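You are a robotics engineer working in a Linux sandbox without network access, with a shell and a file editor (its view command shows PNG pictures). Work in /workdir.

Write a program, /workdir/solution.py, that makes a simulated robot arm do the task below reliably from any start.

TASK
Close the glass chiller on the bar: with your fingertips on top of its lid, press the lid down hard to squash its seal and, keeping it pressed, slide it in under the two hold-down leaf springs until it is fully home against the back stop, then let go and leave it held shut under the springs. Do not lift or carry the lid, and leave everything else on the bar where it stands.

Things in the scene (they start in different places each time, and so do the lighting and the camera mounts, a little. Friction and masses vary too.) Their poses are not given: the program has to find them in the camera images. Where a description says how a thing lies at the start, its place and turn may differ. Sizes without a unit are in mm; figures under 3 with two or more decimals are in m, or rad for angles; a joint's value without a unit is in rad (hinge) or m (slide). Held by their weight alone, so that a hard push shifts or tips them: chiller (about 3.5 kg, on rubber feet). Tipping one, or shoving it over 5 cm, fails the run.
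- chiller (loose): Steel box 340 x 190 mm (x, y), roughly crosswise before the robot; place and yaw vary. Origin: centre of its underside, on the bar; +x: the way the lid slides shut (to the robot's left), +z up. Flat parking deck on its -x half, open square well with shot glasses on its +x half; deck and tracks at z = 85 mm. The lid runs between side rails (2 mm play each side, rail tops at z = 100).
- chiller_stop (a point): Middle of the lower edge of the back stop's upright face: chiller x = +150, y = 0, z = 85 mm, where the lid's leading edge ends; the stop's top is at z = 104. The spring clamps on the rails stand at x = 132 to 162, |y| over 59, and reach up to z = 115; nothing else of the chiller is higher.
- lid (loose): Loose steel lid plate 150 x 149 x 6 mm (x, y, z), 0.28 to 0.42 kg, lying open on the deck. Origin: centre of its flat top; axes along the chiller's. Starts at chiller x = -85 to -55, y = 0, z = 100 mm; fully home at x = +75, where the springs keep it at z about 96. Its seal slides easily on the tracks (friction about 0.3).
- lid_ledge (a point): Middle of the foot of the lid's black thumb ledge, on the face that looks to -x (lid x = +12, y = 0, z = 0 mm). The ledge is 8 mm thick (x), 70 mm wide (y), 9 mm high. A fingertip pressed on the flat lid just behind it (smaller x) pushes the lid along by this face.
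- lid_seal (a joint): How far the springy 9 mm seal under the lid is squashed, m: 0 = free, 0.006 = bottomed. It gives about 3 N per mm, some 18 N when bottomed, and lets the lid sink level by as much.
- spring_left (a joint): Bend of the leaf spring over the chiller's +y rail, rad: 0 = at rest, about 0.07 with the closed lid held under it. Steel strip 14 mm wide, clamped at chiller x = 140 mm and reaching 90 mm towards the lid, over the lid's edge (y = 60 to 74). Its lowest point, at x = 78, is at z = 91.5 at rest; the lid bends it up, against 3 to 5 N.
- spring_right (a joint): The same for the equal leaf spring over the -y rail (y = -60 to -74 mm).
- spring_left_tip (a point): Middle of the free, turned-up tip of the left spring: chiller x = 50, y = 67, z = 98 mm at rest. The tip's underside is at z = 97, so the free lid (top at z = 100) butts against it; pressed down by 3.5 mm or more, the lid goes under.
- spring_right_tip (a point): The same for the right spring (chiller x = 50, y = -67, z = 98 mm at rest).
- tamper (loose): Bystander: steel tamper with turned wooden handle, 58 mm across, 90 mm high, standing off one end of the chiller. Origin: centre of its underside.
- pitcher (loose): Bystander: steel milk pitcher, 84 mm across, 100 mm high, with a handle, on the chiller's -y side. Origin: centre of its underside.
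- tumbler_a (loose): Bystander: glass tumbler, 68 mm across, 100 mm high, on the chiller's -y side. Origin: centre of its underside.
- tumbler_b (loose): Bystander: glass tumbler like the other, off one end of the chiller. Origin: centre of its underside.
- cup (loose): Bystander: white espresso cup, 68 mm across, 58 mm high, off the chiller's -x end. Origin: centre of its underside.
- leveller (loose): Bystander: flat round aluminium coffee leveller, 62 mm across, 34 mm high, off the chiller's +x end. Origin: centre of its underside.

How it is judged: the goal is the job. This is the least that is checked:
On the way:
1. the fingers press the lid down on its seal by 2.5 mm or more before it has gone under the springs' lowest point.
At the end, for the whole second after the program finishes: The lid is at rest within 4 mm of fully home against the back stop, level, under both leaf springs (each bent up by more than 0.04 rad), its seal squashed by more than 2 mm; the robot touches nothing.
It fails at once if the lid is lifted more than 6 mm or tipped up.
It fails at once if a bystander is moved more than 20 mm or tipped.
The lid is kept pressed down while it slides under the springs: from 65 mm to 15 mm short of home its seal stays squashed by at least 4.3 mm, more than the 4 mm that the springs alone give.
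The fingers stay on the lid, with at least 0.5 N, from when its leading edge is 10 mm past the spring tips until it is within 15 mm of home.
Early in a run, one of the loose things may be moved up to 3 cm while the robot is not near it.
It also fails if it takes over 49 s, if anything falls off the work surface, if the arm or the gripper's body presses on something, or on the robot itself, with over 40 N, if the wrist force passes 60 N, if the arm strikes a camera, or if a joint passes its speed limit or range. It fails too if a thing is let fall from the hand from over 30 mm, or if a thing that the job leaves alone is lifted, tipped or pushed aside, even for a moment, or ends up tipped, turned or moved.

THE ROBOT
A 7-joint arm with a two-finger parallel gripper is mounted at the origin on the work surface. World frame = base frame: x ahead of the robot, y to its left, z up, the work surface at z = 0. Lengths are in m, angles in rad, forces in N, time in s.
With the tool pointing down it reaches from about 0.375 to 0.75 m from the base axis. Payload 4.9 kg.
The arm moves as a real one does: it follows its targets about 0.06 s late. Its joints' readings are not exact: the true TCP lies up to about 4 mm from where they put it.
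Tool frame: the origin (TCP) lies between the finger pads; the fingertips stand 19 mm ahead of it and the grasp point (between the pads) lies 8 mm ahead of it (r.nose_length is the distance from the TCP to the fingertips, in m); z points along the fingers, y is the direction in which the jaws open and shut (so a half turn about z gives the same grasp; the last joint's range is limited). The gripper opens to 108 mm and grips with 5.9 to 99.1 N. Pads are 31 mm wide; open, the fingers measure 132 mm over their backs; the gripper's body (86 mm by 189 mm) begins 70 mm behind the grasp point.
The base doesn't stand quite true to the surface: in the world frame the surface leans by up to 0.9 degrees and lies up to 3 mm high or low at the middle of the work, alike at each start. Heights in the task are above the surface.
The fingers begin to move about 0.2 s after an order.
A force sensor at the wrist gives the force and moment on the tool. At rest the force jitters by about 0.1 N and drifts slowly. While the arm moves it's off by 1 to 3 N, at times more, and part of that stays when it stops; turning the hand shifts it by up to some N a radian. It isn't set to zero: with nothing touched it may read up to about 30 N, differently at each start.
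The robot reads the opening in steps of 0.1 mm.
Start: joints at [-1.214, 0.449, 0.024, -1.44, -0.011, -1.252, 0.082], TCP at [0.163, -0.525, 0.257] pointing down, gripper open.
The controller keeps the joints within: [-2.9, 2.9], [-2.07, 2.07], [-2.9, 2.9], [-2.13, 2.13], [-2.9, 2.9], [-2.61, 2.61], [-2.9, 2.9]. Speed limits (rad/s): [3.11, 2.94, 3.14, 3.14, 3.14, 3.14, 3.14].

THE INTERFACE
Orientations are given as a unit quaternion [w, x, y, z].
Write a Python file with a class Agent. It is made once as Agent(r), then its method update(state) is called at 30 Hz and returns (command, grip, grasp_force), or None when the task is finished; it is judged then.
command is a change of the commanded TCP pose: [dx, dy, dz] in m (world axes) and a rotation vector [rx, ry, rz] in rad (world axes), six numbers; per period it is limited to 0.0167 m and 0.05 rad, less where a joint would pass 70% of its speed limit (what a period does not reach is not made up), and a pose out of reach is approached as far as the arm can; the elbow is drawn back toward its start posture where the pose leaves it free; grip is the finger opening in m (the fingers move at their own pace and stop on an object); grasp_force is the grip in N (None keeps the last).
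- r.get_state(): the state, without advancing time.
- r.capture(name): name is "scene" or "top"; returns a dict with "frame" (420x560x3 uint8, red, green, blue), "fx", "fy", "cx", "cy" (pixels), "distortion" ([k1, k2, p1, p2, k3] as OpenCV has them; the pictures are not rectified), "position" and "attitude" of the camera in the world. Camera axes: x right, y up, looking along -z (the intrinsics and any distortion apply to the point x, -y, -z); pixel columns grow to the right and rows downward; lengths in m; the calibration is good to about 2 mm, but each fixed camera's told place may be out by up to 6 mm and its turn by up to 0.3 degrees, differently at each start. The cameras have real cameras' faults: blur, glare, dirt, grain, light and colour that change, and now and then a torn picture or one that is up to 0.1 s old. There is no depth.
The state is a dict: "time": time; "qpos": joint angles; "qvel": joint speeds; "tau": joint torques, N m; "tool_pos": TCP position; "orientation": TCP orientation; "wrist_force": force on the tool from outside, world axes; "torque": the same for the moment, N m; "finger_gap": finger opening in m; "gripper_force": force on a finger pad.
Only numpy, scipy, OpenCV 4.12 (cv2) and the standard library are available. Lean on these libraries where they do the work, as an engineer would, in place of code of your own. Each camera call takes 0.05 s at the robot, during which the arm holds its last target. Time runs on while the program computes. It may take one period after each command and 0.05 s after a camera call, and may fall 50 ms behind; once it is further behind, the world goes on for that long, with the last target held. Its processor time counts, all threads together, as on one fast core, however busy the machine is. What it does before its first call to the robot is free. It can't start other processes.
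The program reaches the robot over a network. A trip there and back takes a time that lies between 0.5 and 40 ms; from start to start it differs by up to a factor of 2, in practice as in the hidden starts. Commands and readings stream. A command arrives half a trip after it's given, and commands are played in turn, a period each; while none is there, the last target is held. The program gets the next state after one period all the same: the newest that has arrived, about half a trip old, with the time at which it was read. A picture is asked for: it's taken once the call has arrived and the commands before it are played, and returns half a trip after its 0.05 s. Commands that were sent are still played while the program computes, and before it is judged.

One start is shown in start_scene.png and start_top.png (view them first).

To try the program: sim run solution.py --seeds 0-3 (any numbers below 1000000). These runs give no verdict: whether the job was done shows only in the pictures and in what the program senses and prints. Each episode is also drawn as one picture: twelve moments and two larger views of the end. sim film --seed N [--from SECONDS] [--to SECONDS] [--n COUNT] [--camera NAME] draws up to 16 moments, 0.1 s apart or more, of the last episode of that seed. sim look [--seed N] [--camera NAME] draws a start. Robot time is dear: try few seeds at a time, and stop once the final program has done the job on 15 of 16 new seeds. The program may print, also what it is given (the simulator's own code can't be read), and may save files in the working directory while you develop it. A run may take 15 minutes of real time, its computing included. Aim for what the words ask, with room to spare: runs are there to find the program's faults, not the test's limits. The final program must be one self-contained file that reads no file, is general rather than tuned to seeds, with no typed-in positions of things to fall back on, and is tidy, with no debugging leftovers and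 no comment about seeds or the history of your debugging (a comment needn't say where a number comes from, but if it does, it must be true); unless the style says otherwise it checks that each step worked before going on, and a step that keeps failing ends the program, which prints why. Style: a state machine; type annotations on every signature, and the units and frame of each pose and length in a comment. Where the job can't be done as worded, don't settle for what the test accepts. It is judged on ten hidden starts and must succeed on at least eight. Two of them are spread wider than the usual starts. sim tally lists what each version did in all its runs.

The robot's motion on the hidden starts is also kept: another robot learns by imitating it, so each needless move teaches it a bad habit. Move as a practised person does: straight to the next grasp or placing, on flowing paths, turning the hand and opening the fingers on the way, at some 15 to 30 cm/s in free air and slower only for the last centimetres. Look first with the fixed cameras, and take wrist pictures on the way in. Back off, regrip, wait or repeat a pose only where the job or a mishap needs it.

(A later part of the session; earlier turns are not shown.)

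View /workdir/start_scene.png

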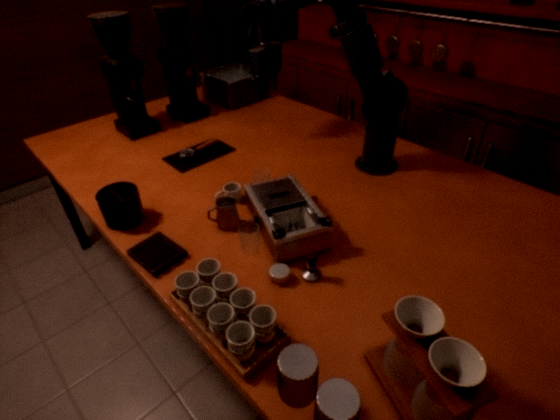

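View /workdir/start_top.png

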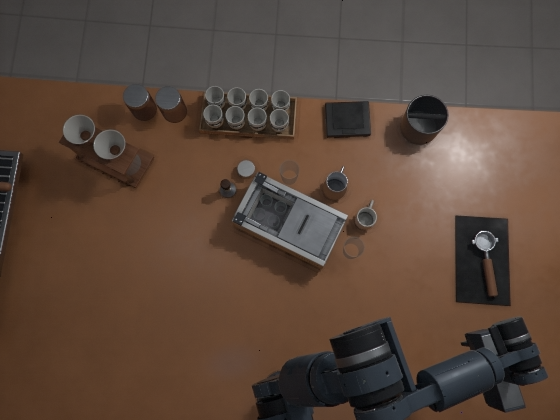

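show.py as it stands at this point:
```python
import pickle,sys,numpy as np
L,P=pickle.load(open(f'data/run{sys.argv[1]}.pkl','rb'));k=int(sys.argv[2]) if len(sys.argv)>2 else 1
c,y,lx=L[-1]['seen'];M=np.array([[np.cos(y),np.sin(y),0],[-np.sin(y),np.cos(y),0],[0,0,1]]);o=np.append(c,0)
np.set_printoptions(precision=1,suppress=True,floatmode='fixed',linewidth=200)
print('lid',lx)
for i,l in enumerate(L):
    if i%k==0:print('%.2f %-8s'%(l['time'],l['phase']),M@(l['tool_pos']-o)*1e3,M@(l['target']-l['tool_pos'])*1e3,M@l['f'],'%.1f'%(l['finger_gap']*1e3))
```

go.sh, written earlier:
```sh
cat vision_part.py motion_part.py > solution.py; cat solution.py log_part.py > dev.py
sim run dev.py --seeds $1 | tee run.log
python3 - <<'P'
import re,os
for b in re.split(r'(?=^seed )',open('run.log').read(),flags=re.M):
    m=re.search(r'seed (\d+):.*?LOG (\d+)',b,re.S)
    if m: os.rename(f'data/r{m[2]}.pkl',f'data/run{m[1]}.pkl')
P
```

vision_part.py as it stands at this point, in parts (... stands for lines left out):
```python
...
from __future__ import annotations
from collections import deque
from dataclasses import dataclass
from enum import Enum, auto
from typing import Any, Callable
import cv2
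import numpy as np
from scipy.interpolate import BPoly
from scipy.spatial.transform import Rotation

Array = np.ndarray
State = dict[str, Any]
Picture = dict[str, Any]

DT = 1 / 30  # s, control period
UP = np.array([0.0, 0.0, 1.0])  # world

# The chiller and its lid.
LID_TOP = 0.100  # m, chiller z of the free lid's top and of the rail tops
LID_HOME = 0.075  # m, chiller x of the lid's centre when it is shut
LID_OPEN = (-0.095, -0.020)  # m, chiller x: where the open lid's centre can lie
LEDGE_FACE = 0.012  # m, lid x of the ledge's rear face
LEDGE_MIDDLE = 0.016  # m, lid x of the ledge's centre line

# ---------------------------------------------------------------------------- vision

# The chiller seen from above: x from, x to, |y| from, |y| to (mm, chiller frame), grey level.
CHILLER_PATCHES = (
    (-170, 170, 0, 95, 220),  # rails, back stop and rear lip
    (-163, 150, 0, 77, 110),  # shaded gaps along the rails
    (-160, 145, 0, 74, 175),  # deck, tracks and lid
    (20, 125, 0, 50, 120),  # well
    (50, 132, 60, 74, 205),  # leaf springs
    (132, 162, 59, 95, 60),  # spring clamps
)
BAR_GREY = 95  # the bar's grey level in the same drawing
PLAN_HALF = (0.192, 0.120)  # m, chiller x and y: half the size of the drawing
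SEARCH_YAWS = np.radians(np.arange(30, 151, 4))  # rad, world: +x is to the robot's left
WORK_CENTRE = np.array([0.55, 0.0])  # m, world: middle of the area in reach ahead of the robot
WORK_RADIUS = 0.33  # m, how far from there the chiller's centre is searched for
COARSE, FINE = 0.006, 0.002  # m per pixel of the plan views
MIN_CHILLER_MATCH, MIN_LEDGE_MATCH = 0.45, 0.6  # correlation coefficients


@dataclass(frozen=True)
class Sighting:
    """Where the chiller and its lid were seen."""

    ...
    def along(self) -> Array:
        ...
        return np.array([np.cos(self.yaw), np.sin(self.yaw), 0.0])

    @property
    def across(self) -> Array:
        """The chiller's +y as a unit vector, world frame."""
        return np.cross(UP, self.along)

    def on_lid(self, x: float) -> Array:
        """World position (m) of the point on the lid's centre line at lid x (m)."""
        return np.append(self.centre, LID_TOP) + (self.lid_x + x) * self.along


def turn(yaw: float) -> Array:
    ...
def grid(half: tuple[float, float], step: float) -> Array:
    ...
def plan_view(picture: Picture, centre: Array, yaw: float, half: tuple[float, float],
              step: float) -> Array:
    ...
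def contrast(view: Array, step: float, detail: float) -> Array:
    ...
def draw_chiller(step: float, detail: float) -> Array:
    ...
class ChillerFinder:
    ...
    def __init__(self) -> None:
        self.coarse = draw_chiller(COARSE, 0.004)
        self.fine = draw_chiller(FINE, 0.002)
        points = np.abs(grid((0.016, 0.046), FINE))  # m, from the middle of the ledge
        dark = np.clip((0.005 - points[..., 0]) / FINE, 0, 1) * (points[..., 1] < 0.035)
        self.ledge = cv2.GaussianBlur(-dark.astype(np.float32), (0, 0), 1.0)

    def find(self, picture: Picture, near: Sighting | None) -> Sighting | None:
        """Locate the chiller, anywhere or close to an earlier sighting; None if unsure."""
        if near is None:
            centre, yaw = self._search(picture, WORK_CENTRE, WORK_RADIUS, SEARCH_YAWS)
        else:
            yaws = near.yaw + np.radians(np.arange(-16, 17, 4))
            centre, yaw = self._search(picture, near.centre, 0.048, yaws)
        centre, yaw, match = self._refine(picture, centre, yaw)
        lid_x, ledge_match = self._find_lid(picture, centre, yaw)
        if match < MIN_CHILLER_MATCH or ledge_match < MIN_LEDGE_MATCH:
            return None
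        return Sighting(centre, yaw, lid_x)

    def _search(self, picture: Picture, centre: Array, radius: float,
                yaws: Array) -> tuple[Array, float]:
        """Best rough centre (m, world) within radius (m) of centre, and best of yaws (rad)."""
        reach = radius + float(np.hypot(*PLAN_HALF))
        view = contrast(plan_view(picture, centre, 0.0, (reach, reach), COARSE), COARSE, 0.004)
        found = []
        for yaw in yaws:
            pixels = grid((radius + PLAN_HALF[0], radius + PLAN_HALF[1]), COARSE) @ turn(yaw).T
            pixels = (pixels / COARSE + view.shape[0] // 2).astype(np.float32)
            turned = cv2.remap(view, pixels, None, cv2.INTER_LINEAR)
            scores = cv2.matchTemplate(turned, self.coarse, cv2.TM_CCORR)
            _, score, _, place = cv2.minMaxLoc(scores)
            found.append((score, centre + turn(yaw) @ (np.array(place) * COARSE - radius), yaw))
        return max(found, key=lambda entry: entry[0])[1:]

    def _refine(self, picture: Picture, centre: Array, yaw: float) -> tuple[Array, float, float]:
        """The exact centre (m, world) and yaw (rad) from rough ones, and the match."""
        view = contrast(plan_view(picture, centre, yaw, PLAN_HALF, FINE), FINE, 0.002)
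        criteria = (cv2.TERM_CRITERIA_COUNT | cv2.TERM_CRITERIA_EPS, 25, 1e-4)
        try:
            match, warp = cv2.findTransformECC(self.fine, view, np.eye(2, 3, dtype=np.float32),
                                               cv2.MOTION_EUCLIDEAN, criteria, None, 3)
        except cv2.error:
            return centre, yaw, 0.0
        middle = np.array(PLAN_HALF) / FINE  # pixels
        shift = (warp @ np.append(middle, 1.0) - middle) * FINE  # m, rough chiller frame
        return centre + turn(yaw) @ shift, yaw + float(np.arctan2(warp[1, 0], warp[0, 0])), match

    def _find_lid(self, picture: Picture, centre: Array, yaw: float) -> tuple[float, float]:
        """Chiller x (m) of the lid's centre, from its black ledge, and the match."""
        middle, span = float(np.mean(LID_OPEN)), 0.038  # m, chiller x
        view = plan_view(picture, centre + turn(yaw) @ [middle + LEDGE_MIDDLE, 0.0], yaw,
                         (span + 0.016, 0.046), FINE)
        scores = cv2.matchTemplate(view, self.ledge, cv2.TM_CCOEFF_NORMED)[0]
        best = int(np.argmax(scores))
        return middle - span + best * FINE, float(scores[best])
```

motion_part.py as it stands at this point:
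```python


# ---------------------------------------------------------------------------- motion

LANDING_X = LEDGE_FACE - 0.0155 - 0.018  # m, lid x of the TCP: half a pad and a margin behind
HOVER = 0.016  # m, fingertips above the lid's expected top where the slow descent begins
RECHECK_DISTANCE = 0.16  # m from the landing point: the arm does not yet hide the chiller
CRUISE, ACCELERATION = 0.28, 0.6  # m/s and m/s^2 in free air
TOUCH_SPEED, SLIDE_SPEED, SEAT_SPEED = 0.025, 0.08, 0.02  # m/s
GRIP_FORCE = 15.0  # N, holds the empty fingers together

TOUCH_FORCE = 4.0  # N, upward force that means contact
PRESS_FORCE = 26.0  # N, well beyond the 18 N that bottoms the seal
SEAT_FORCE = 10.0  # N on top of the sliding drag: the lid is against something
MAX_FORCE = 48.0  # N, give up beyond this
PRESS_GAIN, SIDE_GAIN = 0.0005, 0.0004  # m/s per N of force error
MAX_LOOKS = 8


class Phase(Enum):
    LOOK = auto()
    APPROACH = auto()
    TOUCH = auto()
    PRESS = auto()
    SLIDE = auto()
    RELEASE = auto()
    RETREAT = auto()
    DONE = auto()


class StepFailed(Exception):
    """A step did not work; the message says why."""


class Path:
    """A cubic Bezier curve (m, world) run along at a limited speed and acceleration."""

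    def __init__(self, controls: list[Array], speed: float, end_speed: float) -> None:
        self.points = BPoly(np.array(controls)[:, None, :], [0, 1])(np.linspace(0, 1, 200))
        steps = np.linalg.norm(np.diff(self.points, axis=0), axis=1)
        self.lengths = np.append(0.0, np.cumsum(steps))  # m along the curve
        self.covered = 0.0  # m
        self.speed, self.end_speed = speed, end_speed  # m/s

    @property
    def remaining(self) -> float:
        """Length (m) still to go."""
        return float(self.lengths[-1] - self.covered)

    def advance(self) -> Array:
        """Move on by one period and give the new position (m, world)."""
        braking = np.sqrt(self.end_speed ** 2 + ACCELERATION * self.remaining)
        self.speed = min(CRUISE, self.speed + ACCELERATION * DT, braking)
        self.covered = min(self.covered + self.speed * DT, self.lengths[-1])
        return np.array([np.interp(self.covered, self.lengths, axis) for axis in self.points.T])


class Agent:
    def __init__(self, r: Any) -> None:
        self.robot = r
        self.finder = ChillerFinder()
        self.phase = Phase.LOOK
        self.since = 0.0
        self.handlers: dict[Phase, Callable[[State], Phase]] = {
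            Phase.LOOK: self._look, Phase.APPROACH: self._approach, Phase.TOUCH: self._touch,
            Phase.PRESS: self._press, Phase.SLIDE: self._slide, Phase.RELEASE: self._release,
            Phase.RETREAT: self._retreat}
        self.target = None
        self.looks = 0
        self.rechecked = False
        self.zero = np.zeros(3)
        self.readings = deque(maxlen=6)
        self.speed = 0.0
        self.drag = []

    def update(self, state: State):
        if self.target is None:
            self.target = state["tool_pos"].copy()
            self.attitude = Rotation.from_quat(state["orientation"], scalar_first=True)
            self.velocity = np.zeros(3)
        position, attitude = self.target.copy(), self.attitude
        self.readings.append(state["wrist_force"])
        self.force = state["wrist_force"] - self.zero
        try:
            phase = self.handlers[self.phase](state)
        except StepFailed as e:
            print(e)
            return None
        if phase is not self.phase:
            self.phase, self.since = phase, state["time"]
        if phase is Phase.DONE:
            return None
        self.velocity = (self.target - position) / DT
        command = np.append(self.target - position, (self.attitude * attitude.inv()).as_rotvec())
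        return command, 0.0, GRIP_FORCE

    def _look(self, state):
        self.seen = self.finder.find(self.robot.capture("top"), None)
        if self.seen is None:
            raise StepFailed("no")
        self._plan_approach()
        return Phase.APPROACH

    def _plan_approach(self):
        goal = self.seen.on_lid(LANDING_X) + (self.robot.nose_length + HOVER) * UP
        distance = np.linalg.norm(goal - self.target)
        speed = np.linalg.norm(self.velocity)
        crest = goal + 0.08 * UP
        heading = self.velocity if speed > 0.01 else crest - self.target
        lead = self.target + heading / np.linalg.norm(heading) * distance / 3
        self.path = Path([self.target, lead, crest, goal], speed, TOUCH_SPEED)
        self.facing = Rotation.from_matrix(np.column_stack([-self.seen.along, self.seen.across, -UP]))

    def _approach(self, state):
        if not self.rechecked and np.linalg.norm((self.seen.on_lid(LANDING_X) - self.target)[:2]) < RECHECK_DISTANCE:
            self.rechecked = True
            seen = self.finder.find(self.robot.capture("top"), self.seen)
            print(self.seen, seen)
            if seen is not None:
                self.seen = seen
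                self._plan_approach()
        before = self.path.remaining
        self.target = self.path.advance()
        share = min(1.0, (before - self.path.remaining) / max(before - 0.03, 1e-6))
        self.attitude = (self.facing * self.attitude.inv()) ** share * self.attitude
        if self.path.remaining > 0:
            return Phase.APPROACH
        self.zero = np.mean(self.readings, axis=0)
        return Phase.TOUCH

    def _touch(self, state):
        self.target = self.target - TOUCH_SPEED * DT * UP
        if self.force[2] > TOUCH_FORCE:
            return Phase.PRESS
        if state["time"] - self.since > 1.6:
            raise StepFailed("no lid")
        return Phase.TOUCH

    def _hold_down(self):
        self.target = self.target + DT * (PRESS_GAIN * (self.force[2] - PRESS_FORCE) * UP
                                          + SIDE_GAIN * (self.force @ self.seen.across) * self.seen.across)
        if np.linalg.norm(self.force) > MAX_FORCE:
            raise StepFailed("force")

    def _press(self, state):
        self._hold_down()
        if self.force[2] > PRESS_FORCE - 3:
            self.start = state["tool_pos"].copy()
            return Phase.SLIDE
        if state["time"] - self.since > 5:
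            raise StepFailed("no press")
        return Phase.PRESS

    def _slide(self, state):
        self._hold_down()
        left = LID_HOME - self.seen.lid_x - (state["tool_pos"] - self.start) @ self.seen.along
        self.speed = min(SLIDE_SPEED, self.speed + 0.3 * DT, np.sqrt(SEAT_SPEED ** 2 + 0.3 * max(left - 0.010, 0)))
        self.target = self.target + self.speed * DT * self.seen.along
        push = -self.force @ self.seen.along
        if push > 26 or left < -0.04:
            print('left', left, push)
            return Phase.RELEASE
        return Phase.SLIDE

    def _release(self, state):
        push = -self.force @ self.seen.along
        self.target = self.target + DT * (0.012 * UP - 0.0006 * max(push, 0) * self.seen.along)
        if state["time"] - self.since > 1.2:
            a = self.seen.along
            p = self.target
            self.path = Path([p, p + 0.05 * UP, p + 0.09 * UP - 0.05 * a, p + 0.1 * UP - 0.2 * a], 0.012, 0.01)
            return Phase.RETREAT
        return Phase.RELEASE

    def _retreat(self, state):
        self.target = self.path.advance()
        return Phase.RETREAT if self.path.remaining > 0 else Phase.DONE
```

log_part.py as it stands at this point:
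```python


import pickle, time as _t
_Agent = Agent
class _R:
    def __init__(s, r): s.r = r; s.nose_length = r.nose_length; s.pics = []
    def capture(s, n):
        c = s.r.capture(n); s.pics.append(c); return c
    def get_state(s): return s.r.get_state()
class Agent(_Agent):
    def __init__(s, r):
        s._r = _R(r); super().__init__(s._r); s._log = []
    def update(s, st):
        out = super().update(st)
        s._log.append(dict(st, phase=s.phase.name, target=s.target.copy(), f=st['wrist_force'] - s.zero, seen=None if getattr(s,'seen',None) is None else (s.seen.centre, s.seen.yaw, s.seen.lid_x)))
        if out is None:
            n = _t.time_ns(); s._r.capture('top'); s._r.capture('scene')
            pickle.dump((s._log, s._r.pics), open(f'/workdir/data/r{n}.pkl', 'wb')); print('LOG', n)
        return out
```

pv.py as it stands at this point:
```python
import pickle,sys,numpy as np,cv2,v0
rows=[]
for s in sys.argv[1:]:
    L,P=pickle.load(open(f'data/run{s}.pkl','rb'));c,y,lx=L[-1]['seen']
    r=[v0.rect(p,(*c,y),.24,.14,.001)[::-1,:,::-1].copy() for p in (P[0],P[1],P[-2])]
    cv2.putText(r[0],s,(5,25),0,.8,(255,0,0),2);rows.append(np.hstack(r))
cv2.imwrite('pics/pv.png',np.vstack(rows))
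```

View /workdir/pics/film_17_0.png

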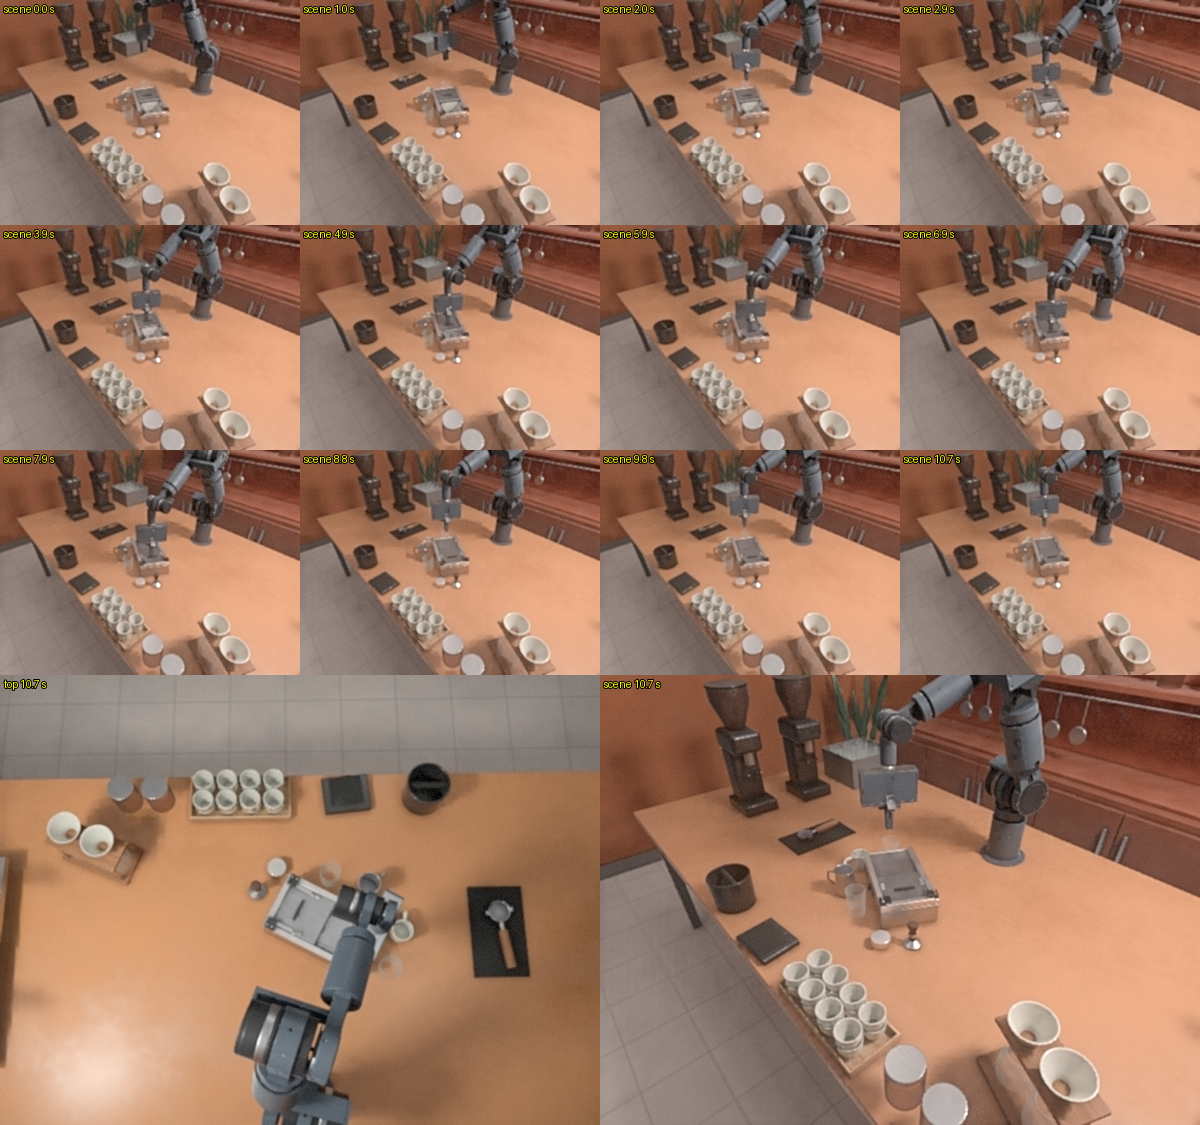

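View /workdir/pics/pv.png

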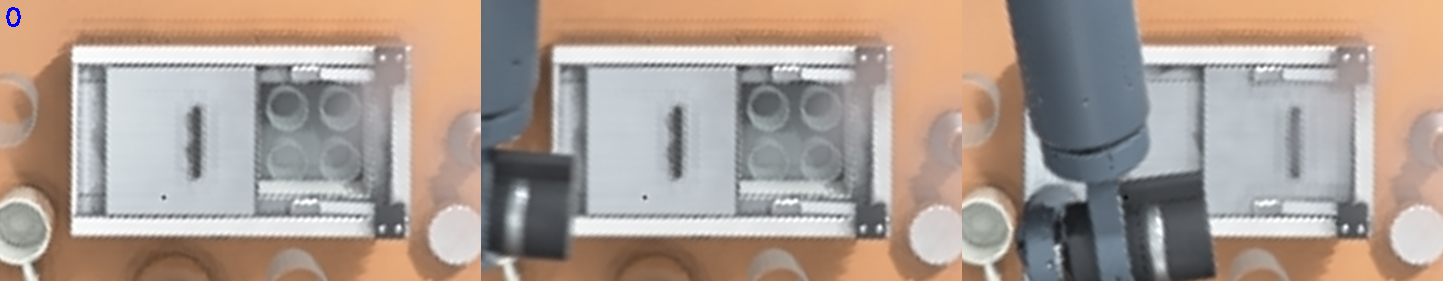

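```bash
cd /workdir; python3 - <<'E'
s=open('vision_part.py').read()
s=s.replace('''    def on_lid(self''','''    def agrees_with(self, other: Sighting) -> bool:
        """Whether both sightings show the chiller and lid in the same place."""
        return bool(np.linalg.norm(self.centre - other.centre) < 0.004
                    and abs(self.lid_x - other.lid_x) < 0.005 and abs(self.yaw - other.yaw) < 0.02)

    def on_lid(self''')
s=s.replace("LID_OPEN = (-0.095, -0.020)  # m, chiller x: where the open lid's centre can lie\n","LID_SEARCH = (-0.096, -0.020)  # m, chiller x: where the open lid's centre can lie\n")
s=s.replace("middle, span = float(np.mean(LID_OPEN)), 0.038  # m, chiller x","middle, span = float(np.mean(LID_SEARCH)), float(np.ptp(LID_SEARCH)) / 2  # m, chiller x")
s=s.replace("Picture = dict[str, Any]\n","Picture = dict[str, Any]\nCommand = tuple[Array, float, float]  # pose change (m, rad; world), opening (m), grip (N)\n")
s=s.replace("self.coarse = draw_chiller(COARSE, 0.004)","self.coarse = draw_chiller(COARSE, COARSE_DETAIL)").replace("draw_chiller(FINE, 0.002)","draw_chiller(FINE, FINE_DETAIL)")
s=s.replace("view = contrast(plan_view(picture, centre, 0.0, (reach, reach), COARSE), COARSE, 0.004)","view = contrast(plan_view(picture, centre, 0.0, (reach, reach), COARSE), COARSE,\n                        COARSE_DETAIL)").replace("FINE), FINE, 0.002)","FINE), FINE, FINE_DETAIL)")
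s=s.replace("MIN_CHILLER_MATCH, MIN","COARSE_DETAIL, FINE_DETAIL = 0.004, 0.002  # m, finest detail that is matched in each\nMIN_CHILLER_MATCH, MIN",1)
s=s.replace("COARSE, FINE = ","NEAR_RADIUS = 0.048  # m, the same about an earlier sighting\nCOARSE, FINE = ").replace("near.centre, 0.048,","near.centre, NEAR_RADIUS,")
s=s.replace("reach = radius + float(np.hypot(*PLAN_HALF))\n","reach = radius + float(np.hypot(*PLAN_HALF))  # m\n")
open('vision_part.py','w').write(s)
E
cat > motion_part.py <<'E'


# ---------------------------------------------------------------------------- motion

PAD_HALF_WIDTH = 0.0155  # m
LEDGE_CLEARANCE = 0.018  # m, left behind the ledge for the errors of camera and arm
LANDING_X = LEDGE_FACE - LEDGE_CLEARANCE - PAD_HALF_WIDTH  # m, lid x at which the TCP lands
HOVER = 0.015  # m above the lid's expected top, where the fingertips slow down to feel for it
TOUCH_DEPTH = 0.012  # m below the lid's expected top, where they give up
CREST = 0.08  # m, world z: rise of the curves that reach and leave the lid
LIFT = 0.06  # m, world z: how far the hand rises from the shut lid
RECHECK_DISTANCE = 0.17  # m, level, short of the landing: the arm does not yet hide the lid
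INNER_REACH = 0.39  # m from the base axis, which paths stay outside

CRUISE_SPEED, SLIDE_SPEED = 0.28, 0.09  # m/s in free air and on the lid
TOUCH_SPEED, SEAT_SPEED, RELEASE_SPEED = 0.025, 0.02, 0.015  # m/s
ACCELERATION, SLIDE_ACCELERATION = 0.6, 0.3  # m/s^2; braking is half as hard
SEAT_DISTANCE = 0.010  # m short of home, from where the lid moves at SEAT_SPEED

GRIP_FORCE = 15.0  # N, holds the empty fingers together
TOUCH_FORCE = 4.0  # N upward: the fingertips are on something
BOTTOMING_FORCE = 18.0  # N, squashes the seal fully
PRESS_FORCE, EXTRA_PRESS = 26.0, 4.0  # N, and N more after each snag
SEAT_FORCE = 22.0  # N against the slide with the hand stalled: the lid has met something
MAX_PUSH = 33.0  # N against the slide, stalled or not
BUMP_FORCE, MAX_FORCE = 20.0, 50.0  # N in any direction, in free air and on the lid
PRESS_GAIN, SIDE_GAIN = 0.0005, 0.0015  # m/s per N
SIDE_DEADBAND = 2.5  # N, about the sensor's error in motion

MIN_SINK = 0.0025  # m, world z: the least that the lid gives between touch and full press
MAX_REBOUND = 0.004  # m, world z: the springs let the lid rise 2 mm, a free lid rises 6 mm
HOME_TOLERANCE = 0.008  # m, chiller x: error of the slide's length as the camera measures it
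MAX_SLIP = 0.05  # m, chiller x: the fingertips cannot slip further before they meet the ledge
MAX_LOOKS, MAX_RECHECKS, MAX_LANDINGS, MAX_SNAGS = 10, 3, 3, 2


class Phase(Enum):
    LOOK = auto()  # find the chiller
    APPROACH = auto()  # swing over the lid, shutting and turning the fingers
    TOUCH = auto()  # feel for the lid
    PRESS = auto()  # bottom the seal
    SLIDE = auto()  # push the pressed lid until it stops
    EASE = auto()  # relax the push, still pressing
    RELEASE = auto()  # let go, feeling whether the lid stays down
    RETREAT = auto()  # lift the hand clear
    WITHDRAW = auto()  # after a missed landing, get out of the camera's way
    DONE = auto()


TIME_LIMITS = {Phase.PRESS: 3.0, Phase.SLIDE: 8.0, Phase.RELEASE: 2.0}  # s


def bezier(*controls: Array) -> Array:
    """Points (m, world) along the Bezier curve of the control points (m, world)."""
    return BPoly(np.array(controls)[:, None, :], [0, 1])(np.linspace(0, 1, 200))


def swing(start: Array, goal: Array) -> Array:
    """A curve (m, world) from start down onto goal, bowed round the base only as needed."""
    crest = goal + CREST * UP
    lead = start + (crest - start) / 3
    outward = np.append(lead[:2], 0.0) / np.linalg.norm(lead[:2])
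    clearance = min(INNER_REACH, np.linalg.norm(goal[:2]) - 0.005)  # m from the base axis
    for bow in np.arange(0.0, 0.3, 0.02):  # m
        points = bezier(start, lead + bow * outward, crest, goal)
        if np.linalg.norm(points[:, :2], axis=1).min() >= clearance:
            break
    return points


class Path:
    """Runs along points (m, world) from one speed to another (m/s), cruising in between."""

    def __init__(self, points: Array, speed: float, end_speed: float) -> None:
        self.points, self.speed, self.end_speed = points, speed, end_speed
        self.lengths = self._measure()  # m along the path, at each point
        self.covered = 0.0  # m along the path

    def _measure(self) -> Array:
        """Length (m) of the path up to each point."""
        return np.append(0.0, np.cumsum(np.linalg.norm(np.diff(self.points, axis=0), axis=1)))

    @property
    def remaining(self) -> float:
        """Length (m) still to go."""
        return float(self.lengths[-1] - self.covered)

    def bend_to(self, goal: Array) -> None:
        """Bend what lies ahead smoothly so that it ends at goal (m, world)."""
        share = np.clip((self.lengths - self.covered) / (0.8 * self.remaining), 0, 1)[:, None]
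        self.points = self.points + share ** 2 * (3 - 2 * share) * (goal - self.points[-1])
        self.lengths = self._measure()

    def advance(self) -> Array:
        """Move on by one period and give the new position (m, world)."""
        braking = np.sqrt(self.end_speed ** 2 + ACCELERATION * self.remaining)
        self.speed = min(CRUISE_SPEED, self.speed + ACCELERATION * DT, braking)
        self.covered = min(self.covered + self.speed * DT, self.lengths[-1])
        return np.array([np.interp(self.covered, self.lengths, axis) for axis in self.points.T])


class Agent:
    """State machine: each phase's handler moves the target pose and names the next phase."""

    def __init__(self, r: Any) -> None:
        self.robot = r
        self.finder = ChillerFinder()
        self.handlers: dict[Phase, Callable[[], Phase]] = {
            Phase.LOOK: self._look, Phase.APPROACH: self._approach, Phase.TOUCH: self._touch,
            Phase.PRESS: self._press, Phase.SLIDE: self._slide, Phase.EASE: self._ease,
            Phase.RELEASE: self._release, Phase.RETREAT: self._retreat,
            Phase.WITHDRAW: self._withdraw}
        state = r.get_state()
        self.phase = Phase.LOOK
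        self.phase_start = state["time"]  # s
        self.states: deque[State] = deque([state], maxlen=6)  # the latest readings
        self.viewpoint = np.array(state["tool_pos"])  # m, world: TCP clear of the camera's view
        self.target = self.viewpoint.copy()  # m, world: commanded TCP position
        self.attitude = Rotation.from_quat(state["orientation"], scalar_first=True)  # world
        self.force_zero = np.array(state["wrist_force"])  # N, world: reading with no contact
        self.seen: Sighting | None = None
        self.path: Path | None = None
        self.press_force = PRESS_FORCE  # N
        self.slide_speed = 0.0  # m/s
        self.touched_at = np.zeros(3)  # m, world: TCP on first touching the lid
        self.stopped_at = np.zeros(3)  # m, world: TCP when the lid stopped
        self.looks = self.rechecks_left = self.landings = self.snags = 0
        self.outcome = ""

    def update(self, state: State) -> Command | None:
        """Run one period of the state machine."""
        self.states.append(state)
        position, attitude = self.target, self.attitude  # m and rotation, world
        if self.elapsed > TIME_LIMITS.get(self.phase, np.inf):
            phase = self._give_up(f"the {self.phase.name.lower()} step did not finish in time")
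        else:
            phase = self.handlers[self.phase]()
        if phase is not self.phase:
            self.phase, self.phase_start = phase, state["time"]
        if phase is Phase.DONE:
            print(self.outcome)
            return None
        rotation = (self.attitude * attitude.inv()).as_rotvec()  # rad, world
        return np.append(self.target - position, rotation), 0.0, GRIP_FORCE

    # What the robot senses.

    @property
    def elapsed(self) -> float:
        """Time (s) spent in this phase."""
        return self.states[-1]["time"] - self.phase_start

    @property
    def position(self) -> Array:
        """Measured TCP position (m, world)."""
        return np.array(self.states[-1]["tool_pos"])

    @property
    def force(self) -> Array:
        """Contact force on the tool (N, world)."""
        return self.states[-1]["wrist_force"] - self.force_zero

    @property
    def to_go(self) -> float:
        """Distance (m, chiller x) from the lid to home, if the fingertips have not slipped."""
        slid = (self.position - self.touched_at) @ self.seen.along
        return float(LID_HOME - self.seen.lid_x - slid)

    def _blocked(self) -> bool:
        """Whether the lid resists the push instead of sliding."""
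        push = -self.force @ self.seen.along  # N
        advance = (self.position - self.states[-5]["tool_pos"]) @ self.seen.along  # m
        return bool(push > MAX_PUSH or (push > SEAT_FORCE and advance < 0.001))

    def _landing(self, height: float) -> Array:
        """TCP position (m, world) with the fingertips at height (m) over their spot on the lid."""
        return self.seen.on_lid(LANDING_X) + (self.robot.nose_length + height) * UP

    # The phases.

    def _look(self) -> Phase:
        self.seen = self.finder.find(self.robot.capture("top"), None)
        if self.seen is None:
            self.looks += 1
            if self.looks < MAX_LOOKS:
                return Phase.LOOK
            self.outcome = "Stopped: the top camera does not show the chiller with its lid open."
            return Phase.DONE
        self.path = Path(swing(self.target, self._landing(HOVER)), 0.0, TOUCH_SPEED)
        self.rechecks_left = MAX_RECHECKS
        return Phase.APPROACH

    def _approach(self) -> Phase:
        if np.linalg.norm(self.force) > BUMP_FORCE:
            return self._give_up("the hand bumped into something on its way to the lid")
        self.force_zero = np.mean([state["wrist_force"] for state in self.states], axis=0)
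        distance = np.linalg.norm((self._landing(HOVER) - self.target)[:2])  # m, level
        if self.rechecks_left and distance < RECHECK_DISTANCE:
            self._recheck()
        before = self.path.remaining  # m
        self.target = self.path.advance()
        # Fingers down and side by side across the lid; the turn ends 3 cm before the path.
        facing = Rotation.from_matrix(np.column_stack([-self.seen.along, self.seen.across, -UP]))
        share = min(1.0, (before - self.path.remaining) / max(before - 0.03, 1e-6))
        self.attitude = (facing * self.attitude.inv()) ** share * self.attitude
        return Phase.APPROACH if self.path.remaining > 0 else Phase.TOUCH

    def _recheck(self) -> None:
        """Follow a chiller that has been moved, looking until two sightings agree."""
        self.rechecks_left -= 1
        seen = self.finder.find(self.robot.capture("top"), self.seen)
        if seen is not None:
            if seen.agrees_with(self.seen):
                self.rechecks_left = 0
            self.seen = seen
            self.path.bend_to(self._landing(HOVER))

    def _touch(self) -> Phase:
        if self.force[2] > TOUCH_FORCE:
            self.touched_at = self.position
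            return Phase.PRESS
        if self.position[2] < self._landing(-TOUCH_DEPTH)[2] or self.elapsed > 3.0:
            return self._land_again("the fingertips found no lid where it was seen")
        self.target = self.target - TOUCH_SPEED * DT * UP
        return Phase.TOUCH

    def _press(self) -> Phase:
        self._hold_down()
        if self.force[2] < self.press_force - 3.0:
            return Phase.PRESS
        if self.snags == 0 and self.touched_at[2] - self.position[2] < MIN_SINK:
            return self._land_again("what the fingertips pressed did not sink like the lid")
        self.slide_speed = 0.0
        return Phase.SLIDE

    def _slide(self) -> Phase:
        if np.linalg.norm(self.force) > MAX_FORCE:
            return self._give_up("the force on the hand grew too large while sliding")
        if self.to_go < -MAX_SLIP:
            return self._give_up("the hand passed home without feeling the back stop")
        if self._blocked():
            self.stopped_at = self.position
            return Phase.EASE
        self._hold_down()
        braking = np.sqrt(SEAT_SPEED ** 2 + SLIDE_ACCELERATION * max(self.to_go - SEAT_DISTANCE, 0))
        pressed = np.clip((self.force[2] - BOTTOMING_FORCE) / 3.0, 0, 1)  # waits for the press
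        self.slide_speed = min(SLIDE_SPEED * pressed, braking,
                               self.slide_speed + SLIDE_ACCELERATION * DT)
        self.target = self.target + self.slide_speed * DT * self.seen.along
        return Phase.SLIDE

    def _ease(self) -> Phase:
        lead = (self.target - self.stopped_at) * [1, 1, 0]  # m, world: the arm's level strain
        self.target = self.target - 0.3 * lead
        if self.elapsed < 0.15:
            return Phase.EASE
        if self.to_go < HOME_TOLERANCE:
            return Phase.RELEASE
        if self.snags == MAX_SNAGS:
            return self._give_up(f"the lid keeps sticking {self.to_go * 1000:.0f} mm short of home")
        self.snags += 1
        self.press_force += EXTRA_PRESS
        return Phase.PRESS

    def _release(self) -> Phase:
        rebound = self.position[2] - self.stopped_at[2]  # m, world z
        if rebound > MAX_REBOUND:
            return self._give_up("the lid rose with the fingers, so the springs do not hold it")
        if self.force[2] > TOUCH_FORCE:
            self.target = self.target + RELEASE_SPEED * DT * UP
            return Phase.RELEASE
        slid = (self.stopped_at - self.touched_at) @ self.seen.along  # m, chiller x
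        return self._lift(f"Shut: met the stop after {slid * 1000:.0f} mm (expected "
                          f"{(LID_HOME - self.seen.lid_x) * 1000:.0f}), and the lid stayed down "
                          f"(rose {rebound * 1000:.1f} mm).")

    def _retreat(self) -> Phase:
        if self.path.remaining == 0:
            return Phase.DONE
        self.target = self.path.advance()
        return Phase.RETREAT

    def _withdraw(self) -> Phase:
        self.target = self.path.advance()
        self.force_zero = np.array(self.states[-1]["wrist_force"])
        return Phase.WITHDRAW if self.path.remaining > 0 else Phase.LOOK

    # Shared by the phases.

    def _hold_down(self) -> None:
        """Keep up the press, and yield sideways so that the rails guide the lid."""
        side = self.force @ self.seen.across  # N
        side -= np.clip(side, -SIDE_DEADBAND, SIDE_DEADBAND)
        self.target = self.target + DT * (PRESS_GAIN * (self.force[2] - self.press_force) * UP
                                          + SIDE_GAIN * side * self.seen.across)

    def _lift(self, outcome: str) -> Phase:
        """End the run by lifting the hand straight up."""
        self.outcome = outcome
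        self.path = Path(bezier(self.target, self.target + LIFT * UP), RELEASE_SPEED, 0.01)
        return Phase.RETREAT

    def _give_up(self, reason: str) -> Phase:
        """End the run, saying what went wrong."""
        return self._lift(f"Stopped: {reason}.")

    def _land_again(self, reason: str) -> Phase:
        """Go back for a fresh look after a missed landing, unless that keeps happening."""
        self.landings += 1
        if self.landings == MAX_LANDINGS:
            return self._give_up(reason)
        print(f"Looking again: {reason}.")
        self.path = Path(swing(self.viewpoint, self.target + HOVER * UP)[::-1], 0.0, 0.01)
        self.path = Path(np.vstack([self.target, self.path.points]), 0.0, 0.01)
        return Phase.WITHDRAW
E
python3 - <<'E'
s=open('/workdir/motion_part.py').read()
s=s.replace('''        self.path = Path(swing(self.viewpoint, self.target + HOVER * UP)[::-1], 0.0, 0.01)
        self.path = Path(np.vstack([self.target, self.path.points]), 0.0, 0.01)
''','''        way_back = swing(self.viewpoint, self._landing(HOVER))[::-1]  # m, world
        self.path = Path(np.vstack([self.target, way_back]), 0.0, 0.01)
''')
open('/workdir/motion_part.py','w').write(s)
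E
cat > log_part.py <<'E'


import pickle, time as _t
_Agent = Agent
class _R:
    def __init__(s, r): s.r = r; s.nose_length = r.nose_length; s.pics = []
    def capture(s, n):
        c = s.r.capture(n); s.pics.append(c); return c
    def get_state(s): return s.r.get_state()
class Agent(_Agent):
    def __init__(s, r):
        s._r = _R(r); super().__init__(s._r); s._log = []; s._k = None
        f = s.finder.find
        def find(p, n):
            o = f(p, n)
            print('see', None if o is None else (np.round(o.centre*1e3,1), round(np.degrees(o.yaw),2), round(o.lid_x*1e3)))
            return o
        s.finder.find = find
        #HOOK
    def update(s, st):
        if s._k is None:
            out = super().update(st)
            s._log.append(dict(st, phase=s.phase.name, target=s.target.copy(), f=st['wrist_force'] - s.force_zero, seen=None if s.seen is None else (s.seen.centre, s.seen.yaw, s.seen.lid_x)))
            if out is not None: return out
            s._k = 0
        s._k += 1
        if s._k < 26:
            v = 0.015*np.sin(np.pi*s._k/26)
            return np.array([0, -v, 0.2*v, 0, 0, 0]), 0.0, None
        n = _t.time_ns(); s._r.capture('top'); s._r.capture('scene')
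        pickle.dump((s._log, s._r.pics), open(f'/workdir/data/r{n}.pkl', 'wb')); print('LOG', n)
E
cat > summ.py <<'E'
import pickle,sys,numpy as np
for s in sys.argv[1:]:
    L,P=pickle.load(open(f'data/run{s}.pkl','rb'));c,y,lx=L[-1]['seen'];M=np.array([[np.cos(y),np.sin(y),0],[-np.sin(y),np.cos(y),0],[0,0,1]])
    ph=[l['phase'] for l in L];S=[l for l in L if l['phase']=='SLIDE'];F=np.array([M@l['f'] for l in S]);X=np.array([M@l['tool_pos'] for l in S])*1e3
    x=X[:,0]-X[0,0];n=np.searchsorted(x,75-lx*1e3-8)
    t=[l for l in L if l['phase']=='PRESS'][0]
    E=[M@l['tool_pos']*1e3 for l in L if l['phase'] in('EASE','RELEASE')]
    print(s,' '.join('%s%.1f'%(l['phase'][:3],l['time']) for i,l in enumerate(L) if i==0 or ph[i]!=ph[i-1]),'| touchz %.1f sink %.1f Fz %.1f..%.1f drag<%.1f side %.1f end %.1f skid %.1f'%(t['tool_pos'][2]*1e3-19,t['tool_pos'][2]*1e3-X[0,2],F[:,2].min(),F[:,2].max(),-F[:n,0].min(),abs(F[:,1]).max(),-F[:,0].min(),E[-1][0]-E[0][0]))
E
bash go.sh 10-13; python3 summ.py 10 11 12 13; python3 pv.py 10 11 12 13; python3 show.py 12 | tail -60
```

View /workdir/pics/pv.png

```text
seed 10: ran (9.74 s)
  peaks (forces smoothed over 0.04 s; joint_speed as a share of its limit): {'wrist_N': 32.6, 'joint_speed': 0.31}
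  printed:
    see (array([ 492.9, -171.7]), np.float64(69.92), -72)
    see (array([ 492.9, -171.8]), np.float64(69.92), -72)
    Shut: met the stop after 145 mm (expected 147), and the lid stayed down (rose 1.3 mm).
    LOG 1799221027223909120
seed 11: ran (9.97 s)
  peaks (forces smoothed over 0.04 s; joint_speed as a share of its limit): {'wrist_N': 36.24, 'joint_speed': 0.35}
  printed:
    see (array([457. , -37.8]), np.float64(63.12), -80)
    see (array([456.7, -38. ]), np.float64(63.15), -80)
    Shut: met the stop after 156 mm (expected 155), and the lid stayed down (rose 1.4 mm).
    LOG 1799221027634809726
seed 12: ran (10.81 s)
  peaks (forces smoothed over 0.04 s; joint_speed as a share of its limit): {'wrist_N': 37.21, 'joint_speed': 0.32}
  printed:
    see (array([457.3, 162.6]), np.float64(71.45), -72)
    see (array([457.5, 162.4]), np.float64(71.66), -72)
    Shut: met the stop after 150 mm (expected 147), and the lid stayed down (rose 1.9 mm).
    LOG 1799221028950893520
seed 13: ran (10.57 s)
  peaks (forces smoothed over 0.04 s; joint_speed as a share of its limit): {'wrist_N': 37.54, 'joint_speed': 0.31}
  printed:
    see (array([472.4, 167.1]), np.float64(76.34), -84)
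    see (array([472.5, 167.3]), np.float64(76.4), -84)
    Shut: met the stop after 158 mm (expected 159), and the lid stayed down (rose 1.3 mm).
    LOG 1799221029339255750
seed 10 drawn, picture: /workdir/pics/film_21_10.png
seed 11 drawn, picture: /workdir/pics/film_21_11.png
seed 12 drawn, picture: /workdir/pics/film_21_12.png
seed 13 drawn, picture: /workdir/pics/film_21_13.png
4 run
10 APP0.0 TOU2.2 PRE2.9 SLI3.8 EAS6.3 REL6.4 RET6.8 DON7.5 | touchz 101.8 sink 4.7 Fz 18.4..28.5 drag<16.3 side 3.8 end 20.5 skid -0.3
11 APP0.0 TOU2.5 PRE3.1 SLI3.9 EAS6.5 REL6.7 RET7.0 DON7.7 | touchz 101.7 sink 5.1 Fz 22.1..27.1 drag<15.1 side 3.5 end 21.0 skid -0.3
12 APP0.0 TOU3.1 PRE3.8 SLI4.7 EAS7.3 REL7.5 RET7.9 DON8.6 | touchz 100.9 sink 5.2 Fz 21.8..28.6 drag<14.3 side 3.9 end 20.6 skid -0.3
13 APP0.0 TOU3.1 PRE3.8 SLI4.6 EAS7.1 REL7.3 RET7.6 DON8.3 | touchz 100.1 sink 4.5 Fz 21.9..27.8 drag<15.4 side 3.6 end 21.4 skid -0.4
6.60 SLIDE    [ 44.8  -1.1 113.9] [ 4.5  1.3 -1.8] [-9.6 -0.3 25.6] 0.4
6.63 SLIDE    [ 45.7  -1.1 113.9] [ 4.3  1.3 -1.8] [-10.0  -0.8  26.1] 0.4
6.67 SLIDE    [ 46.5  -1.1 113.9] [ 4.2  1.3 -1.8] [-10.2  -0.7  25.4] 0.4
6.70 SLIDE    [ 47.1  -1.1 113.9] [ 4.2  1.3 -1.8] [-9.7 -0.1 24.7] 0.4
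6.73 SLIDE    [ 47.8  -1.0 113.9] [ 4.2  1.3 -1.8] [-9.5 -0.5 24.7] 0.4
6.77 SLIDE    [ 48.3  -1.1 113.9] [ 4.3  1.3 -1.8] [-9.4 -0.3 24.9] 0.4
6.80 SLIDE    [ 48.9  -1.1 113.9] [ 4.4  1.3 -1.8] [-9.1  0.0 24.9] 0.4
6.83 SLIDE    [ 49.6  -1.1 113.9] [ 4.4  1.3 -1.9] [-9.8  0.1 24.7] 0.4
6.87 SLIDE    [ 50.2  -1.1 113.9] [ 4.4  1.3 -1.9] [-9.8  0.2 25.1] 0.4
6.90 SLIDE    [ 50.9  -1.1 113.9] [ 4.4  1.3 -1.9] [-9.1  0.3 25.1] 0.4
6.93 SLIDE    [ 51.5  -1.1 113.9] [ 4.4  1.3 -1.9] [-9.0  0.0 25.3] 0.4
6.97 SLIDE    [ 52.2  -1.1 113.9] [ 4.4  1.4 -1.9] [-8.8 -0.6 25.3] 0.4
7.00 SLIDE    [ 52.9  -1.2 113.8] [ 4.4  1.4 -1.9] [-9.3 -0.1 25.2] 0.4
7.03 SLIDE    [ 53.5  -1.2 113.8] [ 4.4  1.4 -1.9] [-9.5 -0.6 24.8] 0.4
7.07 SLIDE    [ 54.2  -1.2 113.8] [ 4.4  1.4 -1.9] [-9.4 -0.8 25.0] 0.4
7.10 SLIDE    [ 54.9  -1.2 113.8] [ 4.4  1.4 -1.9] [-9.5 -0.1 25.6] 0.4
7.13 SLIDE    [ 55.5  -1.2 113.8] [ 4.4  1.4 -1.9] [-10.0   0.3  26.0] 0.4
7.17 SLIDE    [ 56.1  -1.2 113.8] [ 4.5  1.4 -1.9] [-13.6  -0.9  25.7] 0.4
7.20 SLIDE    [ 56.2  -1.2 113.8] [ 5.1  1.4 -1.9] [-15.7  -2.4  27.1] 0.4
7.23 SLIDE    [ 56.2  -1.2 113.8] [ 5.8  1.4 -1.9] [-16.4  -1.0  27.9] 0.4
7.27 SLIDE    [ 56.3  -1.2 113.8] [ 6.4  1.4 -1.8] [-19.0  -1.5  28.5] 0.4
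7.30 SLIDE    [ 56.3  -1.2 113.8] [ 7.0  1.4 -1.8] [-20.6  -1.7  28.6] 0.4
7.33 EASE     [ 56.3  -1.2 113.8] [ 6.9  1.4 -1.8] [-22.3  -1.8  28.9] 0.4
7.37 EASE     [ 56.4  -1.2 113.8] [ 4.8  1.0 -1.8] [-23.6  -1.8  29.7] 0.4
7.40 EASE     [ 56.4  -1.3 113.8] [ 3.3  0.7 -1.8] [-21.1   0.0  32.9] 0.4
7.43 EASE     [ 56.3  -1.3 113.8] [ 2.4  0.6 -1.7] [-16.6   1.7  34.5] 0.4
7.47 EASE     [ 56.3  -1.3 113.7] [ 1.8  0.5 -1.7] [-12.4   3.8  36.2] 0.4
7.50 RELEASE  [ 56.2  -1.3 113.7] [ 1.3  0.4 -1.7] [-9.5  4.5 33.1] 0.4
7.53 RELEASE  [ 56.1  -1.4 113.8] [ 1.4  0.4 -1.3] [-7.5  4.3 30.0] 0.4
7.57 RELEASE  [ 56.1  -1.3 113.8] [ 1.4  0.4 -0.8] [-6.4  3.7 27.8] 0.4
7.60 RELEASE  [ 56.1  -1.3 113.9] [ 1.4  0.3 -0.4] [-6.1  2.5 20.3] 0.4
7.63 RELEASE  [ 56.1  -1.3 113.9] [1.5 0.3 0.1] [-5.5  1.8 15.3] 0.4
7.67 RELEASE  [ 56.0  -1.3 114.0] [1.5 0.3 0.5] [-4.9  1.1 12.3] 0.4
7.70 RELEASE  [ 56.0  -1.3 114.1] [1.5 0.3 1.0] [-3.8 -0.4 10.6] 0.4
7.73 RELEASE  [ 56.0  -1.3 114.3] [1.5 0.3 1.3] [-3.7 -0.7  9.0] 0.4
7.77 RELEASE  [ 56.0  -1.3 114.6] [1.5 0.3 1.5] [-3.5 -1.3  7.3] 0.4
7.80 RELEASE  [ 56.0  -1.3 114.9] [1.5 0.3 1.6] [-2.9 -1.2  5.9] 0.4
7.83 RELEASE  [ 56.0  -1.3 115.3] [1.5 0.3 1.7] [-3.0 -1.6  4.1] 0.4
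7.87 RETREAT  [ 56.2  -1.2 115.7] [1.4 0.2 1.3] [-1.3 -1.3  2.2] 0.4
7.90 RETREAT  [ 56.5  -1.0 116.1] [1.1 0.0 2.1] [-0.6 -0.3  0.8] 0.4
7.93 RETREAT  [ 56.8  -0.8 116.4] [ 0.7 -0.2  3.6] [-0.0 -0.3  0.7] 0.4
7.97 RETREAT  [ 56.9  -0.6 117.0] [ 0.6 -0.4  5.5] [0.1 0.1 0.3] 0.4
8.00 RETREAT  [ 56.9  -0.3 118.2] [ 0.6 -0.7  7.5] [-0.4 -0.0 -0.8] 0.4
8.03 RETREAT  [ 56.8  -0.1 120.1] [ 0.7 -0.8  9.4] [-0.7 -0.2 -1.1] 0.4
8.07 RETREAT  [ 56.8  -0.1 123.0] [ 0.7 -0.9 11.1] [-0.2  1.2 -1.1] 0.4
8.10 RETREAT  [ 56.8  -0.2 126.6] [ 0.7 -0.8 12.6] [-0.6  1.2 -0.1] 0.4
8.13 RETREAT  [ 56.9  -0.4 131.1] [ 0.7 -0.6 13.1] [-1.2  1.0 -0.8] 0.4
8.17 RETREAT  [ 56.9  -0.5 136.2] [ 0.6 -0.5 12.7] [ 0.4  0.4 -1.0] 0.4
8.20 RETREAT  [ 57.1  -0.7 141.7] [ 0.4 -0.3 11.6] [ 0.5 -0.8 -0.1] 0.4
8.23 RETREAT  [ 57.3  -1.0 147.1] [ 0.2 -0.0 10.1] [ 1.6 -1.1 -0.0] 0.4
8.27 RETREAT  [ 57.6  -1.2 152.2] [-0.0  0.2  8.7] [-0.7 -1.8  0.9] 0.4
8.30 RETREAT  [ 57.7  -1.3 156.8] [-0.2  0.3  7.4] [-1.3 -0.5  0.8] 0.4
8.33 RETREAT  [ 57.8  -1.4 160.9] [-0.3  0.4  6.3] [-0.9 -0.3  0.4] 0.4
8.37 RETREAT  [ 57.8  -1.4 164.4] [-0.3  0.4  5.3] [-0.7 -0.8  0.8] 0.4
8.40 RETREAT  [ 57.7  -1.3 167.4] [-0.2  0.3  4.5] [-0.6 -0.0  1.9] 0.4
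8.43 RETREAT  [ 57.7  -1.3 170.1] [-0.2  0.3  3.8] [-0.6 -0.6  1.7] 0.4
8.47 RETREAT  [ 57.6  -1.2 172.3] [-0.1  0.3  3.1] [0.2 0.0 1.2] 0.4
8.50 RETREAT  [ 57.6  -1.2 174.1] [-0.0  0.2  2.3] [-0.0 -0.2  1.4] 0.4
8.53 RETREAT  [ 57.5  -1.2 175.6] [-0.0  0.2  1.4] [-0.5  0.1  0.6] 0.4
8.57 DONE     [ 57.5  -1.2 176.8] [0.0 0.2 0.3] [-0.5  0.1  0.9] 0.4
```

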